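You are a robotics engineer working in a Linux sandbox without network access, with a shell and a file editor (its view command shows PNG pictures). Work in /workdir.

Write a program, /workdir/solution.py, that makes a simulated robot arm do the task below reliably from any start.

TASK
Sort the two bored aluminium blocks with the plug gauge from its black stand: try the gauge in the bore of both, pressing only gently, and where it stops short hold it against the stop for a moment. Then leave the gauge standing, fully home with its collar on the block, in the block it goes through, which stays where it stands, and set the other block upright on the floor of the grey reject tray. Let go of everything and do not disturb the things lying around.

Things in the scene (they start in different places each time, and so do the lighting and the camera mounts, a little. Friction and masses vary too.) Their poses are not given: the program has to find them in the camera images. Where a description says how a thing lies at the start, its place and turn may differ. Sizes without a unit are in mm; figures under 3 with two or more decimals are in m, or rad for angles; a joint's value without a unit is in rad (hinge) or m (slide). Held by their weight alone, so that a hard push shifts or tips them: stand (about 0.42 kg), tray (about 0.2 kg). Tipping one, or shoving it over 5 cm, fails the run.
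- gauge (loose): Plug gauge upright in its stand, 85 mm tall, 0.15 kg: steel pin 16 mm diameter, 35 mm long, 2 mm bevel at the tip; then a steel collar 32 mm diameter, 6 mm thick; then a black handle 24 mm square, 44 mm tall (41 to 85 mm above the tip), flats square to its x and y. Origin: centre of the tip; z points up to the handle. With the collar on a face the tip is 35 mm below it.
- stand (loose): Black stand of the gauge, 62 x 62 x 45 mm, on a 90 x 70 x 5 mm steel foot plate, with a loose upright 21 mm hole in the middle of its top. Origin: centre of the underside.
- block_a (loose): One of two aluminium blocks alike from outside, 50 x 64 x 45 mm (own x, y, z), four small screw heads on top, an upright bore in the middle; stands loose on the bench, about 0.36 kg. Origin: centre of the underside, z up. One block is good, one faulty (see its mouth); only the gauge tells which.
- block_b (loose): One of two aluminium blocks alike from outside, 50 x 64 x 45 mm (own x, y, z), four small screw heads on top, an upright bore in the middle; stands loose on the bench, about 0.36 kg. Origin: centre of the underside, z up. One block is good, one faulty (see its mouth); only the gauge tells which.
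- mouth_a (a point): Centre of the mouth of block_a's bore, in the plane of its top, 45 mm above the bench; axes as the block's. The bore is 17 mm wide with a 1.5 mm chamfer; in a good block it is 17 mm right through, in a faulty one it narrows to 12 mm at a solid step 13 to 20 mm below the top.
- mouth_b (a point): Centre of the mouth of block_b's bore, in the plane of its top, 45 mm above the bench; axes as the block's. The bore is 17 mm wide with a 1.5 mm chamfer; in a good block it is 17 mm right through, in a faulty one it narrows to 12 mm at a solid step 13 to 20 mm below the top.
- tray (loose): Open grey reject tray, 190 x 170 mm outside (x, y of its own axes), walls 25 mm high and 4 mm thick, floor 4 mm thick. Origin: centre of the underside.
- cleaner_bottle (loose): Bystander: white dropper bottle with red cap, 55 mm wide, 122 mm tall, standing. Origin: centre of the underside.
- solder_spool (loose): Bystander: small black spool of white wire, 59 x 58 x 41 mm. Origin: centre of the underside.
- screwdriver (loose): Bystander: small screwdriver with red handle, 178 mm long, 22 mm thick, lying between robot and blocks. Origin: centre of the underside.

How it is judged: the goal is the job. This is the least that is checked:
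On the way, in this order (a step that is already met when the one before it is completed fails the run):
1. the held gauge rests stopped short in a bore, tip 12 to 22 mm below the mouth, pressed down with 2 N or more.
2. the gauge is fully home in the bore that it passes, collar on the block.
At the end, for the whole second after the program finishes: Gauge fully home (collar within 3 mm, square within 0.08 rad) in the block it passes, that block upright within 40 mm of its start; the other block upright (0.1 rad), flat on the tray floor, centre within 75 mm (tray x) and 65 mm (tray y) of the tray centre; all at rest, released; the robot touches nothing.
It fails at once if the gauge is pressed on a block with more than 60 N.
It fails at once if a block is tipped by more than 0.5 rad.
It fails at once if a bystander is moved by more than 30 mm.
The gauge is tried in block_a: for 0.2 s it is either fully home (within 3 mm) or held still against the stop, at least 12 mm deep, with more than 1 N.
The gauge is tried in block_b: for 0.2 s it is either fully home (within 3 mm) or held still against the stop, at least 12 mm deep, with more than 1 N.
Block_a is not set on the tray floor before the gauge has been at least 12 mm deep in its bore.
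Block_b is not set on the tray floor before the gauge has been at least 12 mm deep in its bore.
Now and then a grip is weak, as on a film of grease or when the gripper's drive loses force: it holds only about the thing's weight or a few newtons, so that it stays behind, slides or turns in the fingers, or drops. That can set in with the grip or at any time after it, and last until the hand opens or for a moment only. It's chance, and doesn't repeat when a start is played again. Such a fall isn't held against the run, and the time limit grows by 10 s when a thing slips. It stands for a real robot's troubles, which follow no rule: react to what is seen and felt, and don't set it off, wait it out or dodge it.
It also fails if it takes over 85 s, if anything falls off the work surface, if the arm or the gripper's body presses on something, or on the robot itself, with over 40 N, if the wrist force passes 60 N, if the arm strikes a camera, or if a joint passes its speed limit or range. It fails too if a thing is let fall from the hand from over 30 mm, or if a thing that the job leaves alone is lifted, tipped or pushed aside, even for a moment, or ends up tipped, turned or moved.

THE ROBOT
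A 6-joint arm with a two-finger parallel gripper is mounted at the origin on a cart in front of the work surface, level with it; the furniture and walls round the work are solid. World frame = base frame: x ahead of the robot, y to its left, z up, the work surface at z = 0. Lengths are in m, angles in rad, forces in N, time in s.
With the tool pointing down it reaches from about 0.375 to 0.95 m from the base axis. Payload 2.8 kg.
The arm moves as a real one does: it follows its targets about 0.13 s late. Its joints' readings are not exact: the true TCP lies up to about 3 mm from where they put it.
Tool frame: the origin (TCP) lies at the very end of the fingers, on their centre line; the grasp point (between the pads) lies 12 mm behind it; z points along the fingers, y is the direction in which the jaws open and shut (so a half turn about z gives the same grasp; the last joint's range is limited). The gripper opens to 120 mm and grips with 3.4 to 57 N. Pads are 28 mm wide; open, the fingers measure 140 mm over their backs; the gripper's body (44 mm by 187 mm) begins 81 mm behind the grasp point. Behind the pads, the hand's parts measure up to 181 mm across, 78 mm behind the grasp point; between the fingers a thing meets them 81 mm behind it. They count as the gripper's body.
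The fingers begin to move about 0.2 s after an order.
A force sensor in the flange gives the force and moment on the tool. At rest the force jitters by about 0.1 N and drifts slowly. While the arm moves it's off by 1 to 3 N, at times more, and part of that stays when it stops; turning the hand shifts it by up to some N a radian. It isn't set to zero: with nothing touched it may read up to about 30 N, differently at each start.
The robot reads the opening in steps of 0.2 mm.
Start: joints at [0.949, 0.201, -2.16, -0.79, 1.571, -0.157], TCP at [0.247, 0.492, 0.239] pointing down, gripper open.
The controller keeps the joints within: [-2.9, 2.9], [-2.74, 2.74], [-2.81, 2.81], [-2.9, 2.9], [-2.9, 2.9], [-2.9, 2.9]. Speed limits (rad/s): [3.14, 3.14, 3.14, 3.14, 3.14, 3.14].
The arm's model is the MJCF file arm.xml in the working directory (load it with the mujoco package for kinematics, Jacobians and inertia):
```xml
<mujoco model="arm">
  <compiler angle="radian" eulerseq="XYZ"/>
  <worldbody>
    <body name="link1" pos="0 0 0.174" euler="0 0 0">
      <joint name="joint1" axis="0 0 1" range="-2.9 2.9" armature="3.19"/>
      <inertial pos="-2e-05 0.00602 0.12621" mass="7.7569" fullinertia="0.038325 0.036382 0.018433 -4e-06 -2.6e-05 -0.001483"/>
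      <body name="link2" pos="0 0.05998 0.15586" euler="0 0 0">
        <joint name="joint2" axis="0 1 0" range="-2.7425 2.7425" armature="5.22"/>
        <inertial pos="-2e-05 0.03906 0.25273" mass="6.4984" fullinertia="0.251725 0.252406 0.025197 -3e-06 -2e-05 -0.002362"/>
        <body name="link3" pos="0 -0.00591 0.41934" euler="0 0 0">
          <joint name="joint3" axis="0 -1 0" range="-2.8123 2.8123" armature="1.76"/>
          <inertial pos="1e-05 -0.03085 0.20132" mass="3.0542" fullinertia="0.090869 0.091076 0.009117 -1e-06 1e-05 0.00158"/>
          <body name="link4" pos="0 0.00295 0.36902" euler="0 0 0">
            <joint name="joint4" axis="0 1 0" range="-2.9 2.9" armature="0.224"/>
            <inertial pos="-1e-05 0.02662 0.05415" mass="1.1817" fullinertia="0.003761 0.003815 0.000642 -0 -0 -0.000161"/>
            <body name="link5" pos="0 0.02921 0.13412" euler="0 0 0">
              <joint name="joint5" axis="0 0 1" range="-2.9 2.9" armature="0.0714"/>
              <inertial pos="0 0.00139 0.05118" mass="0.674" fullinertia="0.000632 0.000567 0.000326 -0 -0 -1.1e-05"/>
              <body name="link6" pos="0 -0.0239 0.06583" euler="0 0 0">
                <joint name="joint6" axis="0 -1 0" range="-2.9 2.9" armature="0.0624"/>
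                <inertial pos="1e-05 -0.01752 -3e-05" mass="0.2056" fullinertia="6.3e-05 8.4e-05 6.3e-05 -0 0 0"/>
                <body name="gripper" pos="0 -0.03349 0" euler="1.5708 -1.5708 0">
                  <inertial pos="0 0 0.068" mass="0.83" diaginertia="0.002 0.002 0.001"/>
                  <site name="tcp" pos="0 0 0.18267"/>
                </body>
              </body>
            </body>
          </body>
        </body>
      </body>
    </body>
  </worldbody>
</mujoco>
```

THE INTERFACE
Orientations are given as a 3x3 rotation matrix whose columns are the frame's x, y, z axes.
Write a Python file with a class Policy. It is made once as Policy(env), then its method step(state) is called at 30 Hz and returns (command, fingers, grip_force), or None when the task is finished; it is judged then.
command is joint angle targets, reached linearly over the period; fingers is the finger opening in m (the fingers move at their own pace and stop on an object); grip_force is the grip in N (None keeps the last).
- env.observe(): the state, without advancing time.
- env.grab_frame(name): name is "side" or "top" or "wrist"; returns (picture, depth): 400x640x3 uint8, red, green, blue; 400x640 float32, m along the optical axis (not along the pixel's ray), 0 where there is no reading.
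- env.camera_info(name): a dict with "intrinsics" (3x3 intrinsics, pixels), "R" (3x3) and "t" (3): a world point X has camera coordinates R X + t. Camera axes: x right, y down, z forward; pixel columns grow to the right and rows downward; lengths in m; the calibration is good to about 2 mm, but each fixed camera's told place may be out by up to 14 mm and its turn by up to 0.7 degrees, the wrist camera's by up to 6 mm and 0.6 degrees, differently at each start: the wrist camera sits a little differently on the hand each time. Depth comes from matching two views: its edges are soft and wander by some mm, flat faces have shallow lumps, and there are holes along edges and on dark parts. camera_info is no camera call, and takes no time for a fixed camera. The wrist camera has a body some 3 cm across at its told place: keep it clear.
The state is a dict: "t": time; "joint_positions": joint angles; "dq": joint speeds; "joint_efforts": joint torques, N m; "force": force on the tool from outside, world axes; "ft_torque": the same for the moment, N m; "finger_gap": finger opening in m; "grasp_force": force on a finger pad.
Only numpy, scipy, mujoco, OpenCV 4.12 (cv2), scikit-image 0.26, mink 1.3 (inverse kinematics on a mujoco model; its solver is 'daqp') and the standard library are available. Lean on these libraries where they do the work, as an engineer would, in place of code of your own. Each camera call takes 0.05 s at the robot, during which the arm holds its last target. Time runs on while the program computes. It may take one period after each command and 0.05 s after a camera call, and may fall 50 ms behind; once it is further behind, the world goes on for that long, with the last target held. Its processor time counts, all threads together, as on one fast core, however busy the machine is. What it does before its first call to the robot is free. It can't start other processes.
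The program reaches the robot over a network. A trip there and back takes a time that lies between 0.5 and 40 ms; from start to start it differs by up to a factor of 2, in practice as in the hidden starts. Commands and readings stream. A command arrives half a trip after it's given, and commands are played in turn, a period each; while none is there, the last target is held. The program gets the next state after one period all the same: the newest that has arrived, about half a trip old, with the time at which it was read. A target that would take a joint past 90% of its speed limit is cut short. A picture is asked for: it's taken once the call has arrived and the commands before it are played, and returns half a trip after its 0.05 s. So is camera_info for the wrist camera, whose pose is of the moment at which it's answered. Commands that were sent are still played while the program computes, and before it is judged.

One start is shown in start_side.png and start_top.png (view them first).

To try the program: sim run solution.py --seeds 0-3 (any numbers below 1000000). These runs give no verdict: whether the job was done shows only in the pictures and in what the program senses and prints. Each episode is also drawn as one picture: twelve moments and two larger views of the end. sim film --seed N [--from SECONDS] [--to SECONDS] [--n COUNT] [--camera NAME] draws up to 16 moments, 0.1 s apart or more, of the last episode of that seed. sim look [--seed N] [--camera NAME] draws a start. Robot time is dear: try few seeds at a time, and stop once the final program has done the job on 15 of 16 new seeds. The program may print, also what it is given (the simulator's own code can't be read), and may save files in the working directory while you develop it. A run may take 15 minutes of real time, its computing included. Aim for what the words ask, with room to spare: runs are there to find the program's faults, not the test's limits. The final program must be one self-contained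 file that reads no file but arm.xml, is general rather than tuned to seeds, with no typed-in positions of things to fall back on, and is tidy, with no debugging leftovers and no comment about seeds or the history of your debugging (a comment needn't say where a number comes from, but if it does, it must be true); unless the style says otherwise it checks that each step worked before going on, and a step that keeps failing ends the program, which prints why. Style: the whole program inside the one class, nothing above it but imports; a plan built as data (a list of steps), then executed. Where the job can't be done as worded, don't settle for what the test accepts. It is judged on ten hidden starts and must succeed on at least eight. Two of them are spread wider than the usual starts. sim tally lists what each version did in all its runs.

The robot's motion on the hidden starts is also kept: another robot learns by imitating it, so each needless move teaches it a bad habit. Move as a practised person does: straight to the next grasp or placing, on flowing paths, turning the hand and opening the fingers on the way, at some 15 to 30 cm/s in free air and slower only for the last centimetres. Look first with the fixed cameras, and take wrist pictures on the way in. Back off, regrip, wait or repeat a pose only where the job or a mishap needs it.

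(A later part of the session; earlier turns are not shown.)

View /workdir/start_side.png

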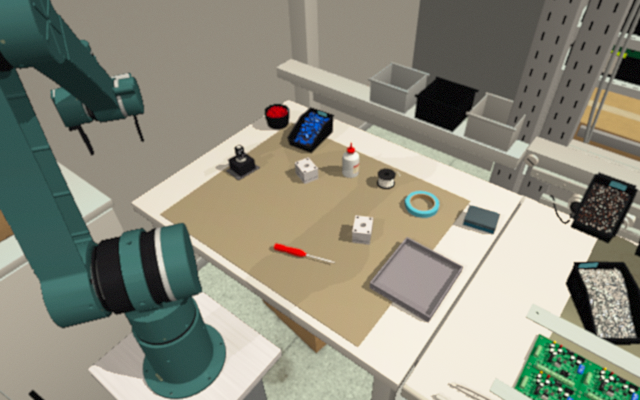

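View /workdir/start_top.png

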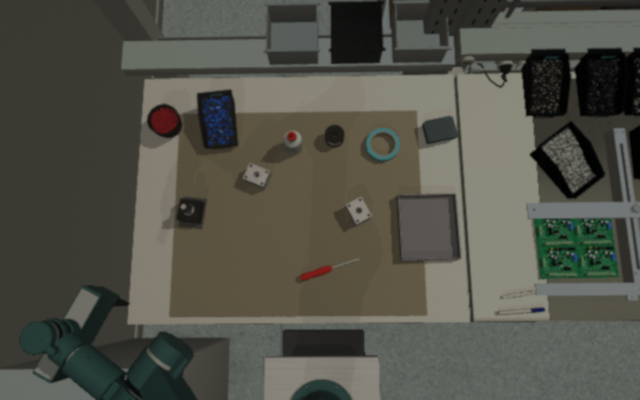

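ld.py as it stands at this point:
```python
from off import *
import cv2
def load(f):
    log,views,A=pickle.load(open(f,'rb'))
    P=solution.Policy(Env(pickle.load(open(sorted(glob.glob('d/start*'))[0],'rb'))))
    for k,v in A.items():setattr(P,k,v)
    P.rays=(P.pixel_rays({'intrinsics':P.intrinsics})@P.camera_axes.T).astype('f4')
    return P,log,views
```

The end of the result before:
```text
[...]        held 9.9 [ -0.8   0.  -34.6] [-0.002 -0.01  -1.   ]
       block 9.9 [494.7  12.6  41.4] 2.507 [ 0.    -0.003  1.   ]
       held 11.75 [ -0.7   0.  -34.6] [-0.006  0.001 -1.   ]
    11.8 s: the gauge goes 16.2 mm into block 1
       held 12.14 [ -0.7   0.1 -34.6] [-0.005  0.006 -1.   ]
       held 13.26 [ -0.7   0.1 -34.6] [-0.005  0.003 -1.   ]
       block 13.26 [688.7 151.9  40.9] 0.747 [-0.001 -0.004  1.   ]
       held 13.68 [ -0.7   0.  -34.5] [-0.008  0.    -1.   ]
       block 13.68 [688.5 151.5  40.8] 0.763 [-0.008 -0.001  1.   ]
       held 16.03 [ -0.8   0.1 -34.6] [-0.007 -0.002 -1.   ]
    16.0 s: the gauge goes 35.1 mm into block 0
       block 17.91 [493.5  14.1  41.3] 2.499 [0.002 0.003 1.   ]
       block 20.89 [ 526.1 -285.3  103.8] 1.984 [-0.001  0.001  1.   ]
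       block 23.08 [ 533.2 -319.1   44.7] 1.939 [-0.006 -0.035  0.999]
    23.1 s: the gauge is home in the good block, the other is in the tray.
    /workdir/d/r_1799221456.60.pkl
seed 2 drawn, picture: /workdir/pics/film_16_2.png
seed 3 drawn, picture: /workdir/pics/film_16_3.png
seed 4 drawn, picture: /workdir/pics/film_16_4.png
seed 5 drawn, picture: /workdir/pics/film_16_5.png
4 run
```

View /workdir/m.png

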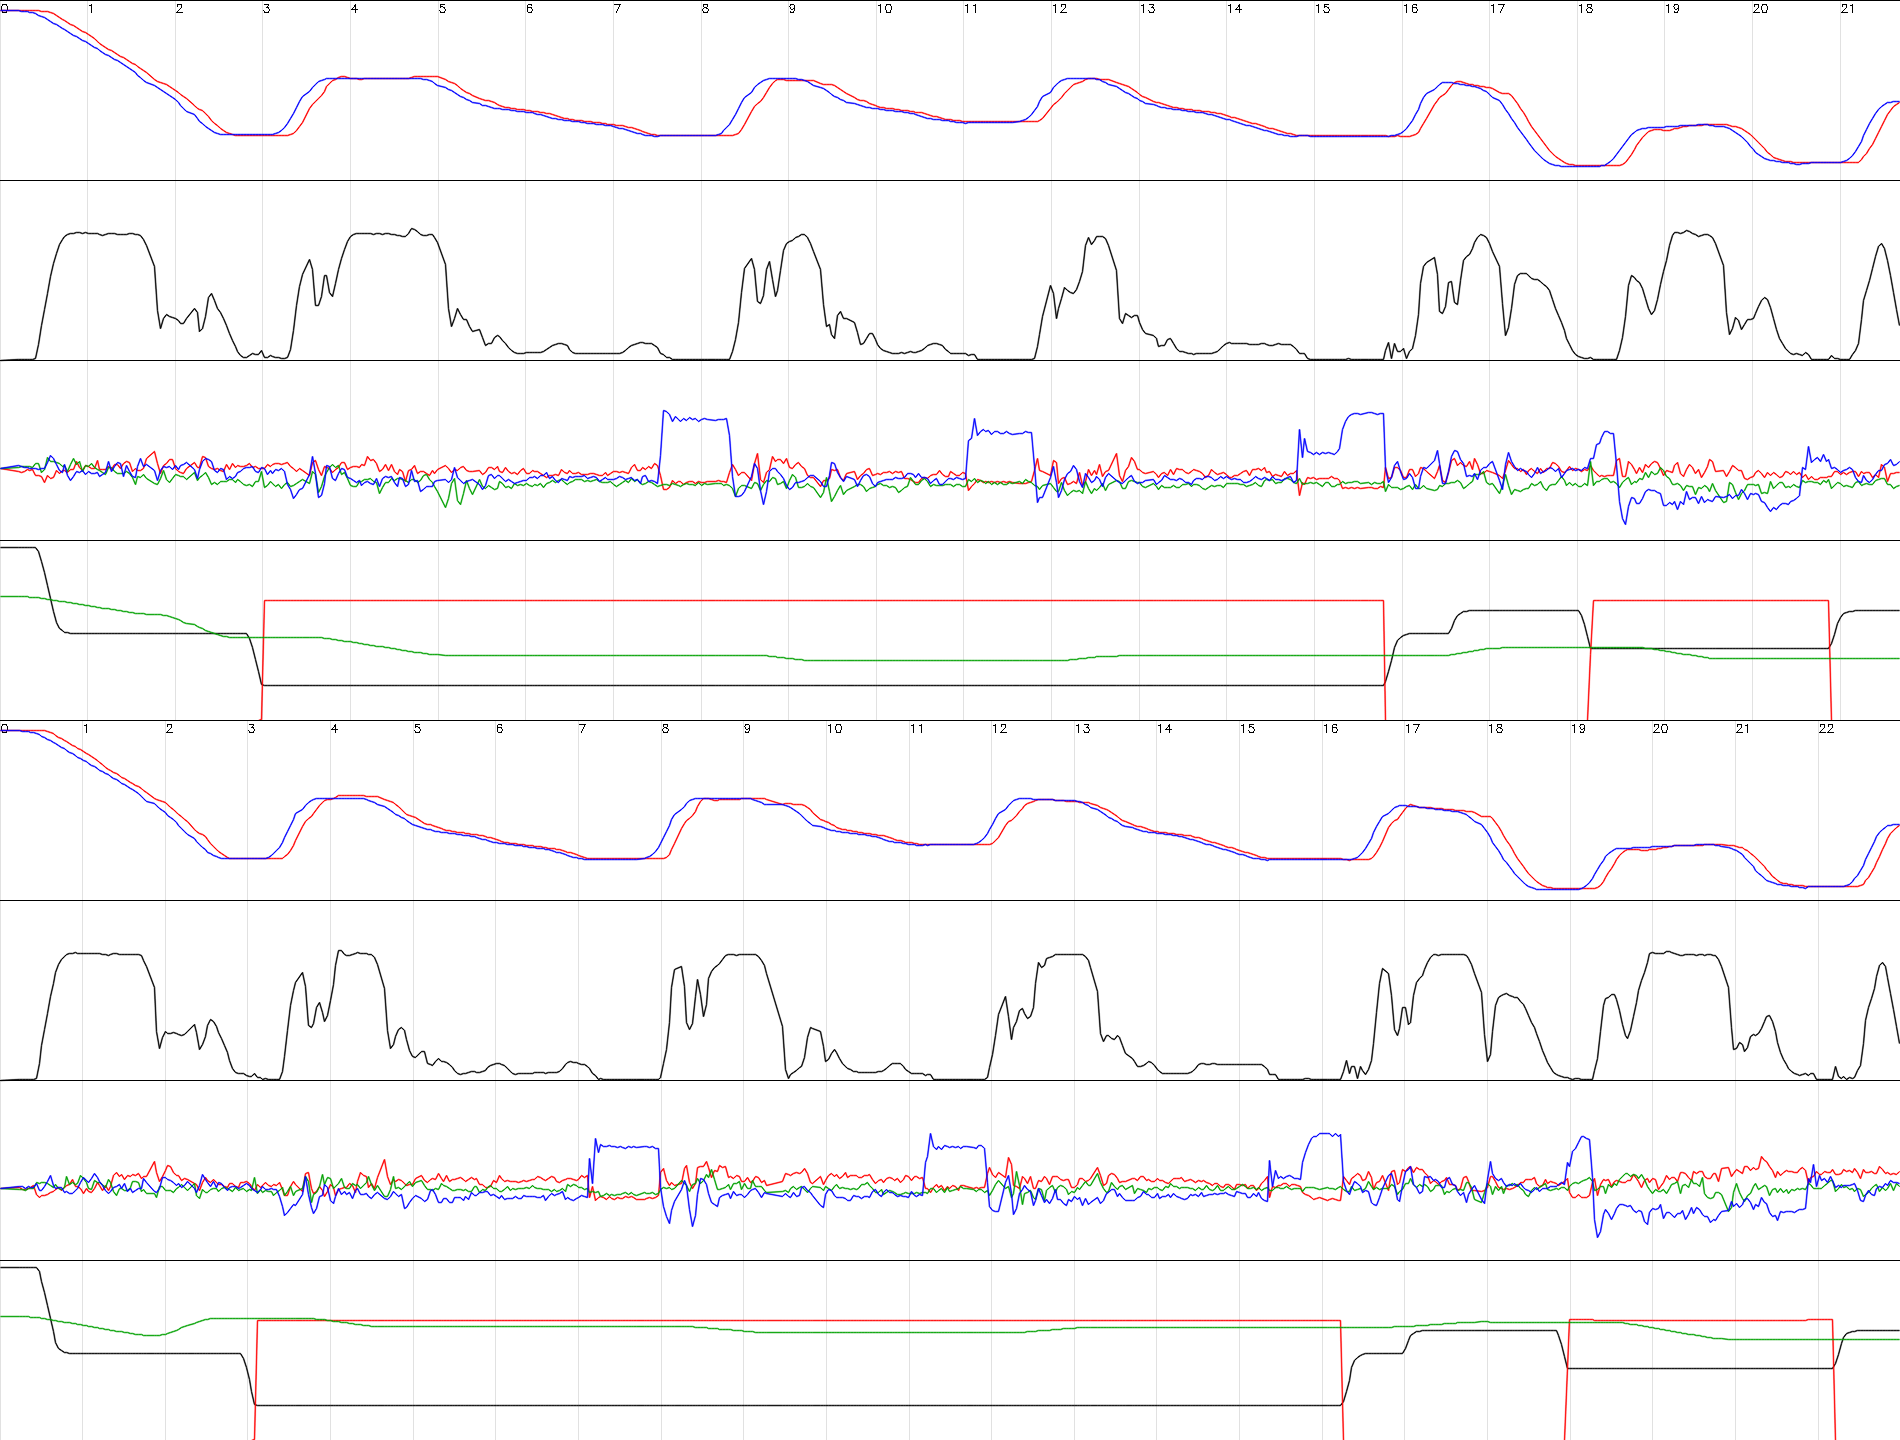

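```bash
cd /workdir; python - <<'E'
from ld import *
I=[]
for f,ts in(('d/r_1799221467.33.pkl',(4.06,10.82,11.3,12.65,13.29,13.72,15.93)),('d/r_1799221456.60.pkl',(9.34,9.44))):
    P,log,views=load(f)
    for t,v,n in views:
        if min(abs(t-x) for x in ts)<.011:
            im=cv2.cvtColor(v.grey,cv2.COLOR_GRAY2BGR)[120:360,200:440];im=cv2.resize(im,None,fx=2.5,fy=2.5)
            cv2.putText(im,f'{t:.2f}',(5,20),0,.7,(0,0,255));I.append(im)
            print(t,v.p,v.R[:,2],v.turn[:,2])
    if ts[0]<5:
        for l in log:
            if 10.6<l[0]['t']<13.3:print(round(l[0]['t'],2),P.hand(l[0]['joint_positions'])[0]*1e3,P.hand(l[0]['joint_positions'])[1][:2,2],l[1]*1e3,l[0]['force'].round(1))
cv2.imwrite('m.png',np.vstack([np.hstack(I[k:k+3]) for k in(0,3,6)]))
E
```

View /workdir/m.png

```text
4.0583 [ 0.5083 -0.3129  0.1038] [-0.0041  0.0024 -1.    ] [-0.0041  0.0024 -1.    ]
10.8167 [ 0.6789 -0.0408  0.1406] [-0.0065  0.0006 -1.    ] [-0.0026  0.0004 -1.    ]
11.3 [ 0.7069 -0.0173  0.1099] [-0.0129 -0.0045 -0.9999] [-0.0079 -0.0051 -1.    ]
12.65 [ 0.7091 -0.0198  0.0893] [-0.0005 -0.0035 -1.    ] [ 0.0048 -0.0046 -1.    ]
13.2917 [ 0.7062 -0.0197  0.1171] [-0.0072 -0.0033 -1.    ] [-0.0015 -0.0038 -1.    ]
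13.7167 [ 0.708  -0.0201  0.1174] [-0.0016 -0.0048 -1.    ] [ 0.0035 -0.0045 -1.    ]
15.9333 [ 0.7048 -0.0194  0.0739] [-0.0076 -0.0076 -0.9999] [-0.0028 -0.0083 -1.    ]
10.62 [654.6543 -70.0663 141.7318] [-0.0073  0.0006] [681.3339 -40.7055 139.9194 543.0379   9.4341] [-11.6   0.2  -4.8]
10.66 [660.543  -62.8597 141.67  ] [-0.0076  0.0007] [685.7252 -35.4039 138.5899 552.3152   9.6847] [-11.5   1.2  -4.6]
10.69 [666.3666 -55.7761 141.5981] [-0.0076  0.0007] [689.4209 -30.9422 136.7741 560.1228   9.8956] [-11.4   0.4  -4.4]
10.72 [672.024  -48.9864 141.4338] [-0.0072  0.0007] [692.3804 -27.3692 134.6108 566.3753  10.0645] [-11.5   1.   -5.1]
10.76 [677.3411 -42.6769 141.0015] [-0.0066  0.0006] [694.6794 -24.6565 132.2211 571.0748  10.1943] [-10.5   0.9  -4.6]
10.85 [687.9258 -29.0751 137.367 ] [-0.0068  0.0013] [696.6899 -22.6332 129.6615 574.3107  10.3002] [-9.4  3.3 -4.6]
10.88 [689.1548 -26.7746 135.6178] [-0.009   0.0006] [698.7664 -21.0999 126.9874 576.2597  10.3975] [-11.6   2.7  -4.7]
10.92 [690.508  -25.9611 134.1999] [-0.01   -0.0019] [700.9511 -19.9356 124.2731 577.1858  10.4901] [-11.7   1.1  -5. ]
10.95 [692.5476 -24.9486 132.7532] [-0.0098 -0.003 ] [703.1091 -19.0492 121.6111 577.4405  10.5758] [-10.5   0.4  -3.4]
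10.98 [694.5375 -23.3167 130.734 ] [-0.0103 -0.003 ] [705.1356 -18.3086 119.1126 577.4498  10.6543] [-10.5   1.   -3.6]
11.02 [696.3813 -21.5346 128.0216] [-0.0119 -0.0026] [706.836  -17.6903 116.8591 577.4498  10.7201] [-10.7   1.6  -3.3]
11.05 [698.0361 -20.1657 124.8158] [-0.0141 -0.0025] [707.9184 -17.2968 114.7422 577.4498  10.7619] [-11.3   2.2  -3.6]
11.08 [699.5456 -19.2791 121.4465] [-0.0167 -0.0027] [708.3418 -17.1428 112.5814 577.4498  10.7783] [-10.9   1.6  -3.7]
11.12 [701.1572 -18.6065 118.3158] [-0.0182 -0.003 ] [708.3964 -17.1229 110.2164 577.4498  10.7804] [-11.6   1.   -4.3]
11.15 [702.9457 -18.0131 115.7421] [-0.0178 -0.0032] [708.3964 -17.1229 107.6818 577.4498  10.7804] [-10.5   1.   -4.8]
11.18 [704.6159 -17.5626 113.7136] [-0.0164 -0.0035] [708.3964 -17.1229 105.1401 577.4498  10.7804] [-10.7   0.5  -4.8]
11.22 [705.968  -17.3454 111.9533] [-0.0145 -0.004 ] [708.3964 -17.1229 102.7586 577.4498  10.7804] [-11.1   1.1  -3.9]
11.25 [706.8971 -17.3141 110.1036] [-0.0129 -0.0045] [708.3928 -17.1405 100.6207 577.4498  10.7462] [-10.7   1.4  -4.3]
11.33 [707.2021 -17.3134 104.2986] [-0.013  -0.0048] [708.3696 -17.2533  98.7721 577.4498  10.5261] [-10.8   0.6  -4.8]
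11.37 [706.726  -17.2607 102.2174] [-0.0146 -0.0047] [708.3136 -17.5253  97.2397 577.4498   9.9956] [-12.2   1.5  -5.2]
11.4 [707.0068 -17.2524 101.0979] [-0.0138 -0.0049] [708.2289 -17.9369  96.0341 577.4498   9.1929] [-11.5   1.4  -5.3]
11.43 [707.9545 -17.3186 100.6082] [-0.0109 -0.0052] [708.1301 -18.4171  95.1487 577.4498   8.2563] [-10.8   1.3  -4.4]
11.47 [708.6334 -17.483   99.9201] [-0.0084 -0.0056] [708.032  -18.8937  94.2914 577.4498   7.3268] [-10.5   0.7  -3.4]
11.5 [708.8163 -17.5776  98.6935] [-0.0075 -0.0058] [707.9495 -19.2945  93.4521 577.4498   6.5452] [-10.1   0.9  -4.4]
11.53 [708.749  -17.5585  97.2648] [-0.0075 -0.0058] [707.897  -19.5496  92.8018 577.4498   6.0477] [-11.2   1.4  -5.2]
11.57 [708.8497 -17.5093  96.1703] [-0.007  -0.0058] [707.8765 -19.6494  92.2598 577.4498   5.8531] [-11.4   1.   -5.2]
11.6 [709.3184 -17.5432  95.6166] [-0.0053 -0.006 ] [707.8738 -19.6623  91.7419 577.4498   5.8279] [-11.1   1.   -5. ]
11.63 [709.902  -17.6774  95.3885] [-0.0032 -0.0064] [707.8738 -19.6623  91.2274 577.4498   5.8279] [-10.8   1.   -4.8]
11.67 [710.317  -17.7914  95.143 ] [-0.0016 -0.0067] [707.8738 -19.6623  90.7173 577.4498   5.8279] [-10.5   1.4  -4.5]
11.7 [710.4963 -17.8016  94.7234] [-0.0008 -0.0068] [707.8738 -19.6623  90.2125 577.4498   5.8279] [-10.8   1.1  -4.7]
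11.73 [710.5248 -17.7446  94.1818] [-0.0006 -0.0067] [707.8738 -19.6623  89.7112 577.4498   5.8279] [-10.6   1.2  -4.5]
11.77 [710.5366 -17.724   93.6381] [-0.0006 -0.0067] [707.8738 -19.6623  89.2112 577.4498   5.8279] [-10.8   1.   -4.5]
11.8 [710.4696 -17.7214  93.1053] [-0.0004 -0.0066] [707.8738 -19.6623  88.7112 577.4498   5.8279] [-10.6   0.9  -3.9]
11.83 [710.1836 -17.5457  92.4028] [-0.0007 -0.0057] [707.8738 -19.6623  88.2112 577.4498   5.8279] [-11.    0.9  -4.2]
11.87 [709.7804 -17.5313  91.5317] [-0.0015 -0.0052] [707.8738 -19.6623  87.7112 577.4498   5.8279] [-10.9   1.1  -4.3]
11.9 [709.3336 -17.7811  90.6265] [-0.0025 -0.0049] [707.8738 -19.6623  87.2112 577.4498   5.8279] [-11.2   0.7  -4.1]
11.93 [709.0199 -18.1484  89.8408] [-0.003  -0.0047] [707.8738 -19.6623  86.7112 577.4498   5.8279] [-11.7   0.8  -2.6]
11.97 [709.2901 -18.3542  89.7104] [-0.0018 -0.0042] [707.8738 -19.6623  89.1251 577.4498   5.8279] [-11.8   1.4  -1.4]
12.0 [709.7278 -18.668   89.8142] [-0.0004 -0.0045] [707.8738 -19.6623  89.0585 577.4498   5.8279] [-11.1   0.9  -0.6]
12.03 [709.9662 -18.8452  89.7595] [ 0.0005 -0.0042] [707.8738 -19.6623  89.0414 577.4498   5.8279] [-11.2   1.3   1.5]
12.07 [709.9418 -18.9459  89.8182] [ 0.0005 -0.0038] [707.8738 -19.6623  88.9794 577.4498   5.8279] [-10.8   2.2  -0.4]
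12.1 [709.9486 -19.1393  89.8296] [ 0.0005 -0.0042] [707.8738 -19.6623  88.9241 577.4498   5.8279] [-10.9   1.5  -0.1]
12.13 [709.9444 -19.1909  89.7979] [ 0.0005 -0.0037] [707.8738 -19.6623  88.8845 577.4498   5.8279] [-10.8   1.9   0.5]
12.17 [709.8492 -19.2293  89.7946] [ 0.0006 -0.0034] [707.8738 -19.6623  88.8451 577.4498   5.8279] [-10.    1.9   0.6]
12.2 [709.7505 -19.3392  89.7503] [ 0.0005 -0.0034] [707.8738 -19.6623  88.8099 577.4498   5.8279] [-10.    2.    0.7]
12.23 [709.6856 -19.417   89.7139] [ 0.0005 -0.0034] [707.8738 -19.6623  88.7776 577.4498   5.8279] [-10.1   2.1   0.9]
12.27 [709.6099 -19.499   89.6857] [ 0.0004 -0.0034] [707.8738 -19.6623  88.7474 577.4498   5.8279] [-10.   2.   1.]
12.3 [709.5612 -19.5469  89.6559] [ 0.0003 -0.0033] [707.8738 -19.6623  88.7259 577.4498   5.8279] [-10.    1.7   1.3]
12.33 [709.511  -19.5927  89.632 ] [ 0.0003 -0.0033] [707.8738 -19.6623  88.7112 577.4498   5.8279] [-10.    2.    1.6]
12.37 [709.4558 -19.6366  89.6051] [ 0.0002 -0.0034] [707.8738 -19.6623  88.7049 577.4498   5.8279] [-9.7  1.8  2. ]
12.4 [709.4265 -19.6567  89.584 ] [ 0.0002 -0.0033] [707.8738 -19.6623  88.6974 577.4498   5.8279] [-9.6  1.8  1.9]
12.43 [709.38   -19.6836  89.5636] [ 0.0001 -0.0033] [707.8738 -19.6623  88.6881 577.4498   5.8279] [-9.9  1.8  1.9]
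12.47 [709.3292 -19.7112  89.5338] [ 0.0001 -0.0034] [707.8738 -19.6623  88.6809 577.4498   5.8279] [-9.9  1.9  1.9]
12.5 [709.2965 -19.7304  89.5077] [ 0.     -0.0034] [707.8738 -19.6623  88.678  577.4498   5.8279] [-9.8  1.9  2.1]
12.53 [709.2484 -19.7519  89.484 ] [-0.     -0.0034] [707.8738 -19.6623  88.6774 577.4498   5.8279] [-9.7  1.8  2.2]
12.57 [709.2013 -19.7712  89.4484] [-0.0001 -0.0034] [707.8738 -19.6623  88.6734 577.4498   5.8279] [-9.8  1.8  2.1]
12.6 [709.1678 -19.7822  89.4212] [-0.0002 -0.0034] [707.8738 -19.6623  88.7355 577.4498   5.8279] [-9.9  1.9  2.2]
12.68 [706.0506 -19.6475  86.1554] [-0.0098 -0.0028] [707.8738 -19.6623  89.1487 577.4498   5.8279] [-8.7  0.8 -6.8]
12.72 [705.1796 -19.6063  85.3835] [-0.0122 -0.0026] [707.8738 -19.6623  90.2047 577.4498   5.8279] [-11.7   1.1  -6. ]
12.75 [705.1724 -19.5988  85.763 ] [-0.0118 -0.0027] [707.8738 -19.6623  92.0998 577.4498   5.8279] [-12.1   0.9  -4.7]
12.78 [705.8676 -19.5825  86.4392] [-0.01   -0.0028] [707.8738 -19.6623  94.7458 577.4498   5.8279] [-10.2   0.8  -3.5]
12.82 [705.9099 -19.6094  86.5323] [-0.0099 -0.0028] [707.8738 -19.6623  97.9349 577.4498   5.8279] [-10.    1.1  -3.3]
12.85 [704.9635 -19.5938  85.8622] [-0.0131 -0.0024] [707.8738 -19.6623 101.4588 577.4498   5.8279] [-10.5   0.7  -5.1]
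12.88 [703.9328 -19.48    85.7676] [-0.0167 -0.0018] [707.8738 -19.6623 105.1093 577.4498   5.8279] [-10.1   1.3  -6.7]
12.92 [703.2057 -19.3769  87.1971] [-0.0189 -0.0016] [707.8738 -19.6623 108.6779 577.4498   5.8279] [-11.9   0.6  -6.3]
12.95 [703.5476 -19.2801  90.384 ] [-0.018  -0.0016] [707.8738 -19.6623 111.9563 577.4498   5.8279] [-11.3   0.9  -6. ]
12.98 [704.3284 -19.3701  94.7513] [-0.0153 -0.002 ] [707.8738 -19.6623 114.7362 577.4498   5.8279] [-10.1   1.   -4.3]
13.02 [704.9486 -19.5642  99.3898] [-0.0127 -0.0025] [707.8738 -19.6623 116.8093 577.4498   5.8279] [-10.8   1.8  -3.9]
13.05 [705.2945 -19.6501 103.6942] [-0.011  -0.0028] [707.8738 -19.6623 118.0347 577.4498   5.8279] [-11.1   1.3  -3.3]
13.08 [705.3311 -19.5867 107.4414] [-0.0101 -0.0029] [707.8738 -19.6623 118.5632 577.4498   5.8279] [-11.    1.3  -4. ]
13.12 [705.3237 -19.4891 110.6358] [-0.0096 -0.0029] [707.8738 -19.6623 118.6728 577.4498   5.8279] [-11.    1.2  -4.6]
13.15 [705.4006 -19.4972 113.2443] [-0.0089 -0.003 ] [707.8738 -19.6623 118.6734 577.4498   5.8279] [-11.    0.9  -4.2]
13.18 [705.5951 -19.5998 115.1685] [-0.0083 -0.0032] [707.8461 -19.6565 118.6566 577.4553   5.8622] [-10.7   1.   -4.1]
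9.3417 [0.5251 0.0248 0.1389] [-0.0028 -0.0027 -1.    ] [-0.0023 -0.0035 -1.    ]
9.4417 [0.5112 0.0153 0.1334] [-0.007  -0.0024 -1.    ] [-0.0061 -0.0035 -1.    ]
```

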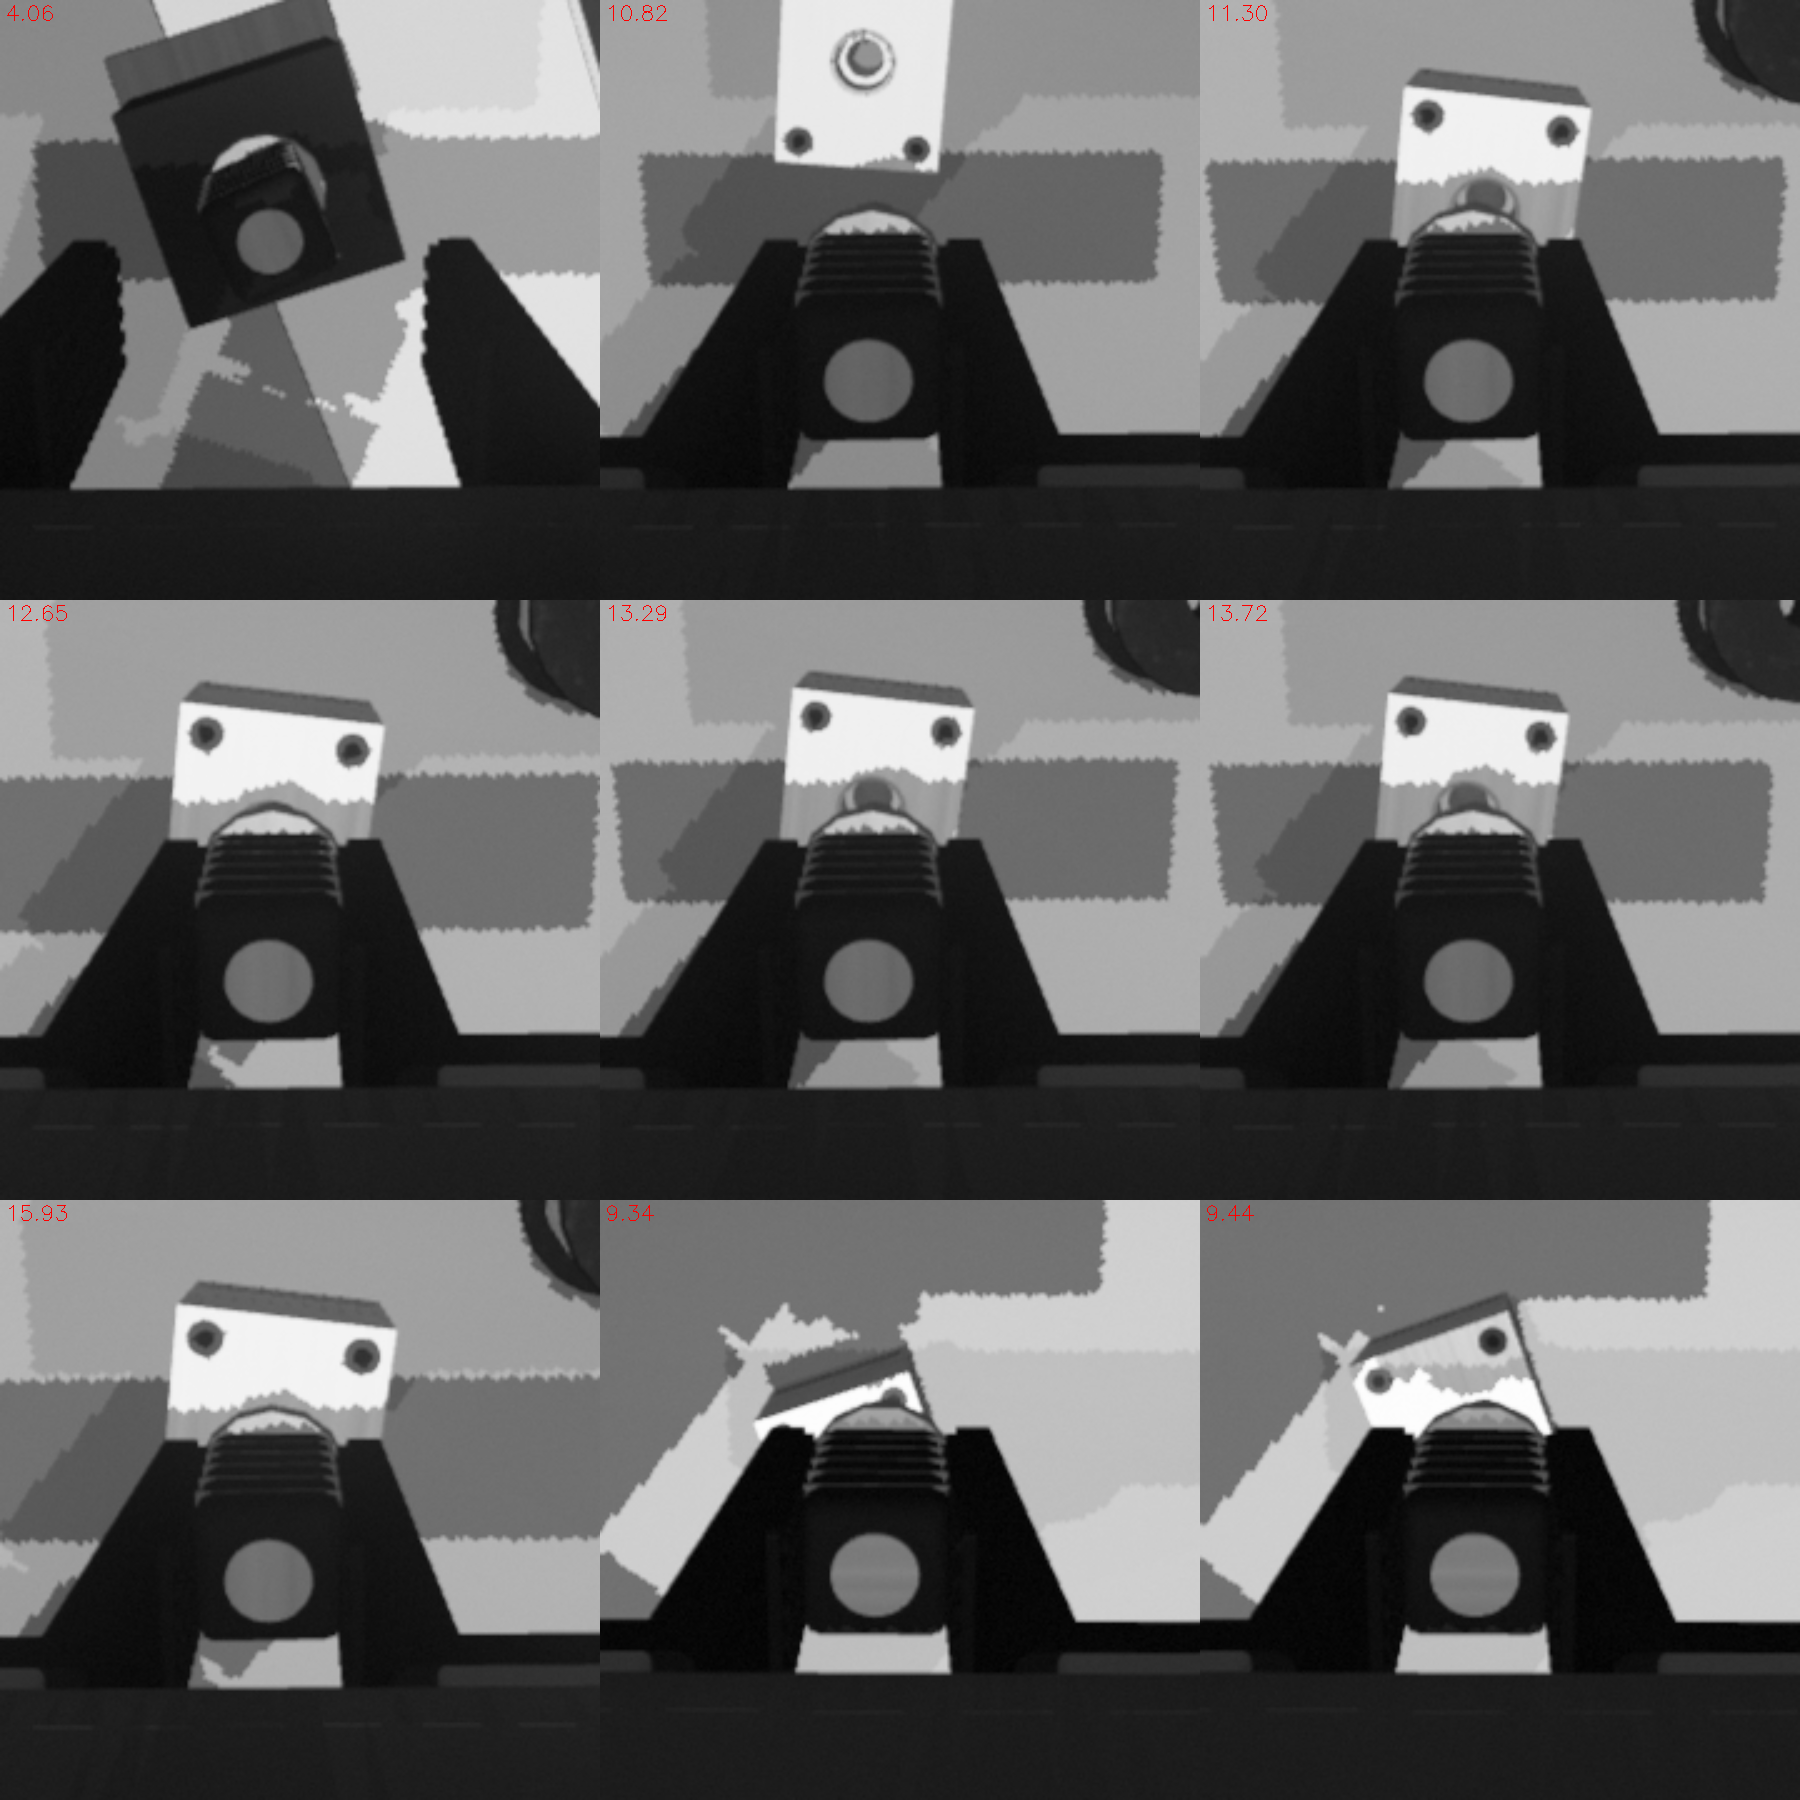

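```bash
cd /workdir; python - <<'E'
from ld import *
from scipy.optimize import least_squares
from scipy.signal import lfilter
ims=[]
for f in sorted(glob.glob('d/r_*'))[:3]:
    log=pickle.load(open(f,'rb'))[0]
    t=np.array([l[0]['t'] for l in log]);q=np.array([l[0]['joint_positions'] for l in log]);c=np.array([l[2][0] for l in log])
    h=1/120;T=np.arange(t[0],t[-1],h)
    tt=np.c_[t,t+1/30-1e-3].ravel()
    im=np.full((800,1900,3),255,'u1')
    for j in(0,1,2,3):
        cc=np.c_[np.r_[c[0,j],c[:-1,j]],c[:,j]].ravel();o=np.argsort(tt);C=np.interp(T,tt[o],cc[o]);Q=np.interp(T,t,q[:,j])
        def lp(x,tau):a=np.exp(-h/abs(tau));return lfilter([1-a],[1,-a],x-x[0])+x[0]
        def ref(p):return lp(lp(np.interp(T-p[0],T,C),p[1]),p[1])
        def res(p):
            r=ref(p);s=np.tanh(np.gradient(r)/h/.01);return r-p[2]*(s-lp(s,p[3]))-Q
        r=least_squares(res,[.05,.04,.003,.5],loss='soft_l1',f_scale=.001);print(j,r.x,'rms',np.std(r.fun).round(4),np.std(ref(r.x)-Q).round(4))
        X=np.linspace(0,1899,len(T));
        for y,col in(((ref(r.x)-Q)/.015,(0,0,255)),(np.gradient(Q)/h/.5,(255,0,0)),(0*Q,(0,0,0))):
            cv2.polylines(im,[np.c_[X,j*200+100-100*np.clip(y,-1,1)].astype('i4')],False,col,1,cv2.LINE_AA)
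    ims.append(im)
cv2.imwrite('m.png',ims[2])
E
```

View /workdir/m.png

```text
0 [0.0395 0.0441 0.0014 1.4227] rms 0.0016 0.0019
1 [0.053  0.0414 0.0014 0.6962] rms 0.0023 0.0026
2 [0.026  0.0559 0.0016 4.6786] rms 0.0021 0.0024
3 [0.012  0.0632 0.0026 0.4785] rms 0.0024 0.0028
0 [ 0.0434  0.0392  0.0028 46.6618] rms 0.0021 0.0029
1 [0.053  0.0407 0.0014 0.6904] rms 0.0026 0.0029
2 [0.0225 0.055  0.0019 4.1028] rms 0.0024 0.0029
3 [0.0142 0.0632 0.0026 0.3217] rms 0.0022 0.0025
0 [      0.0519       0.0363       0.0012 3311900.7924] rms 0.0014 0.0016
1 [0.0667 0.0357 0.0011 0.6102] rms 0.0021 0.0023
2 [0.0317 0.0492 0.0018 2.5528] rms 0.002 0.0024
3 [0.0099 0.0637 0.0031 0.5152] rms 0.0027 0.0032
```

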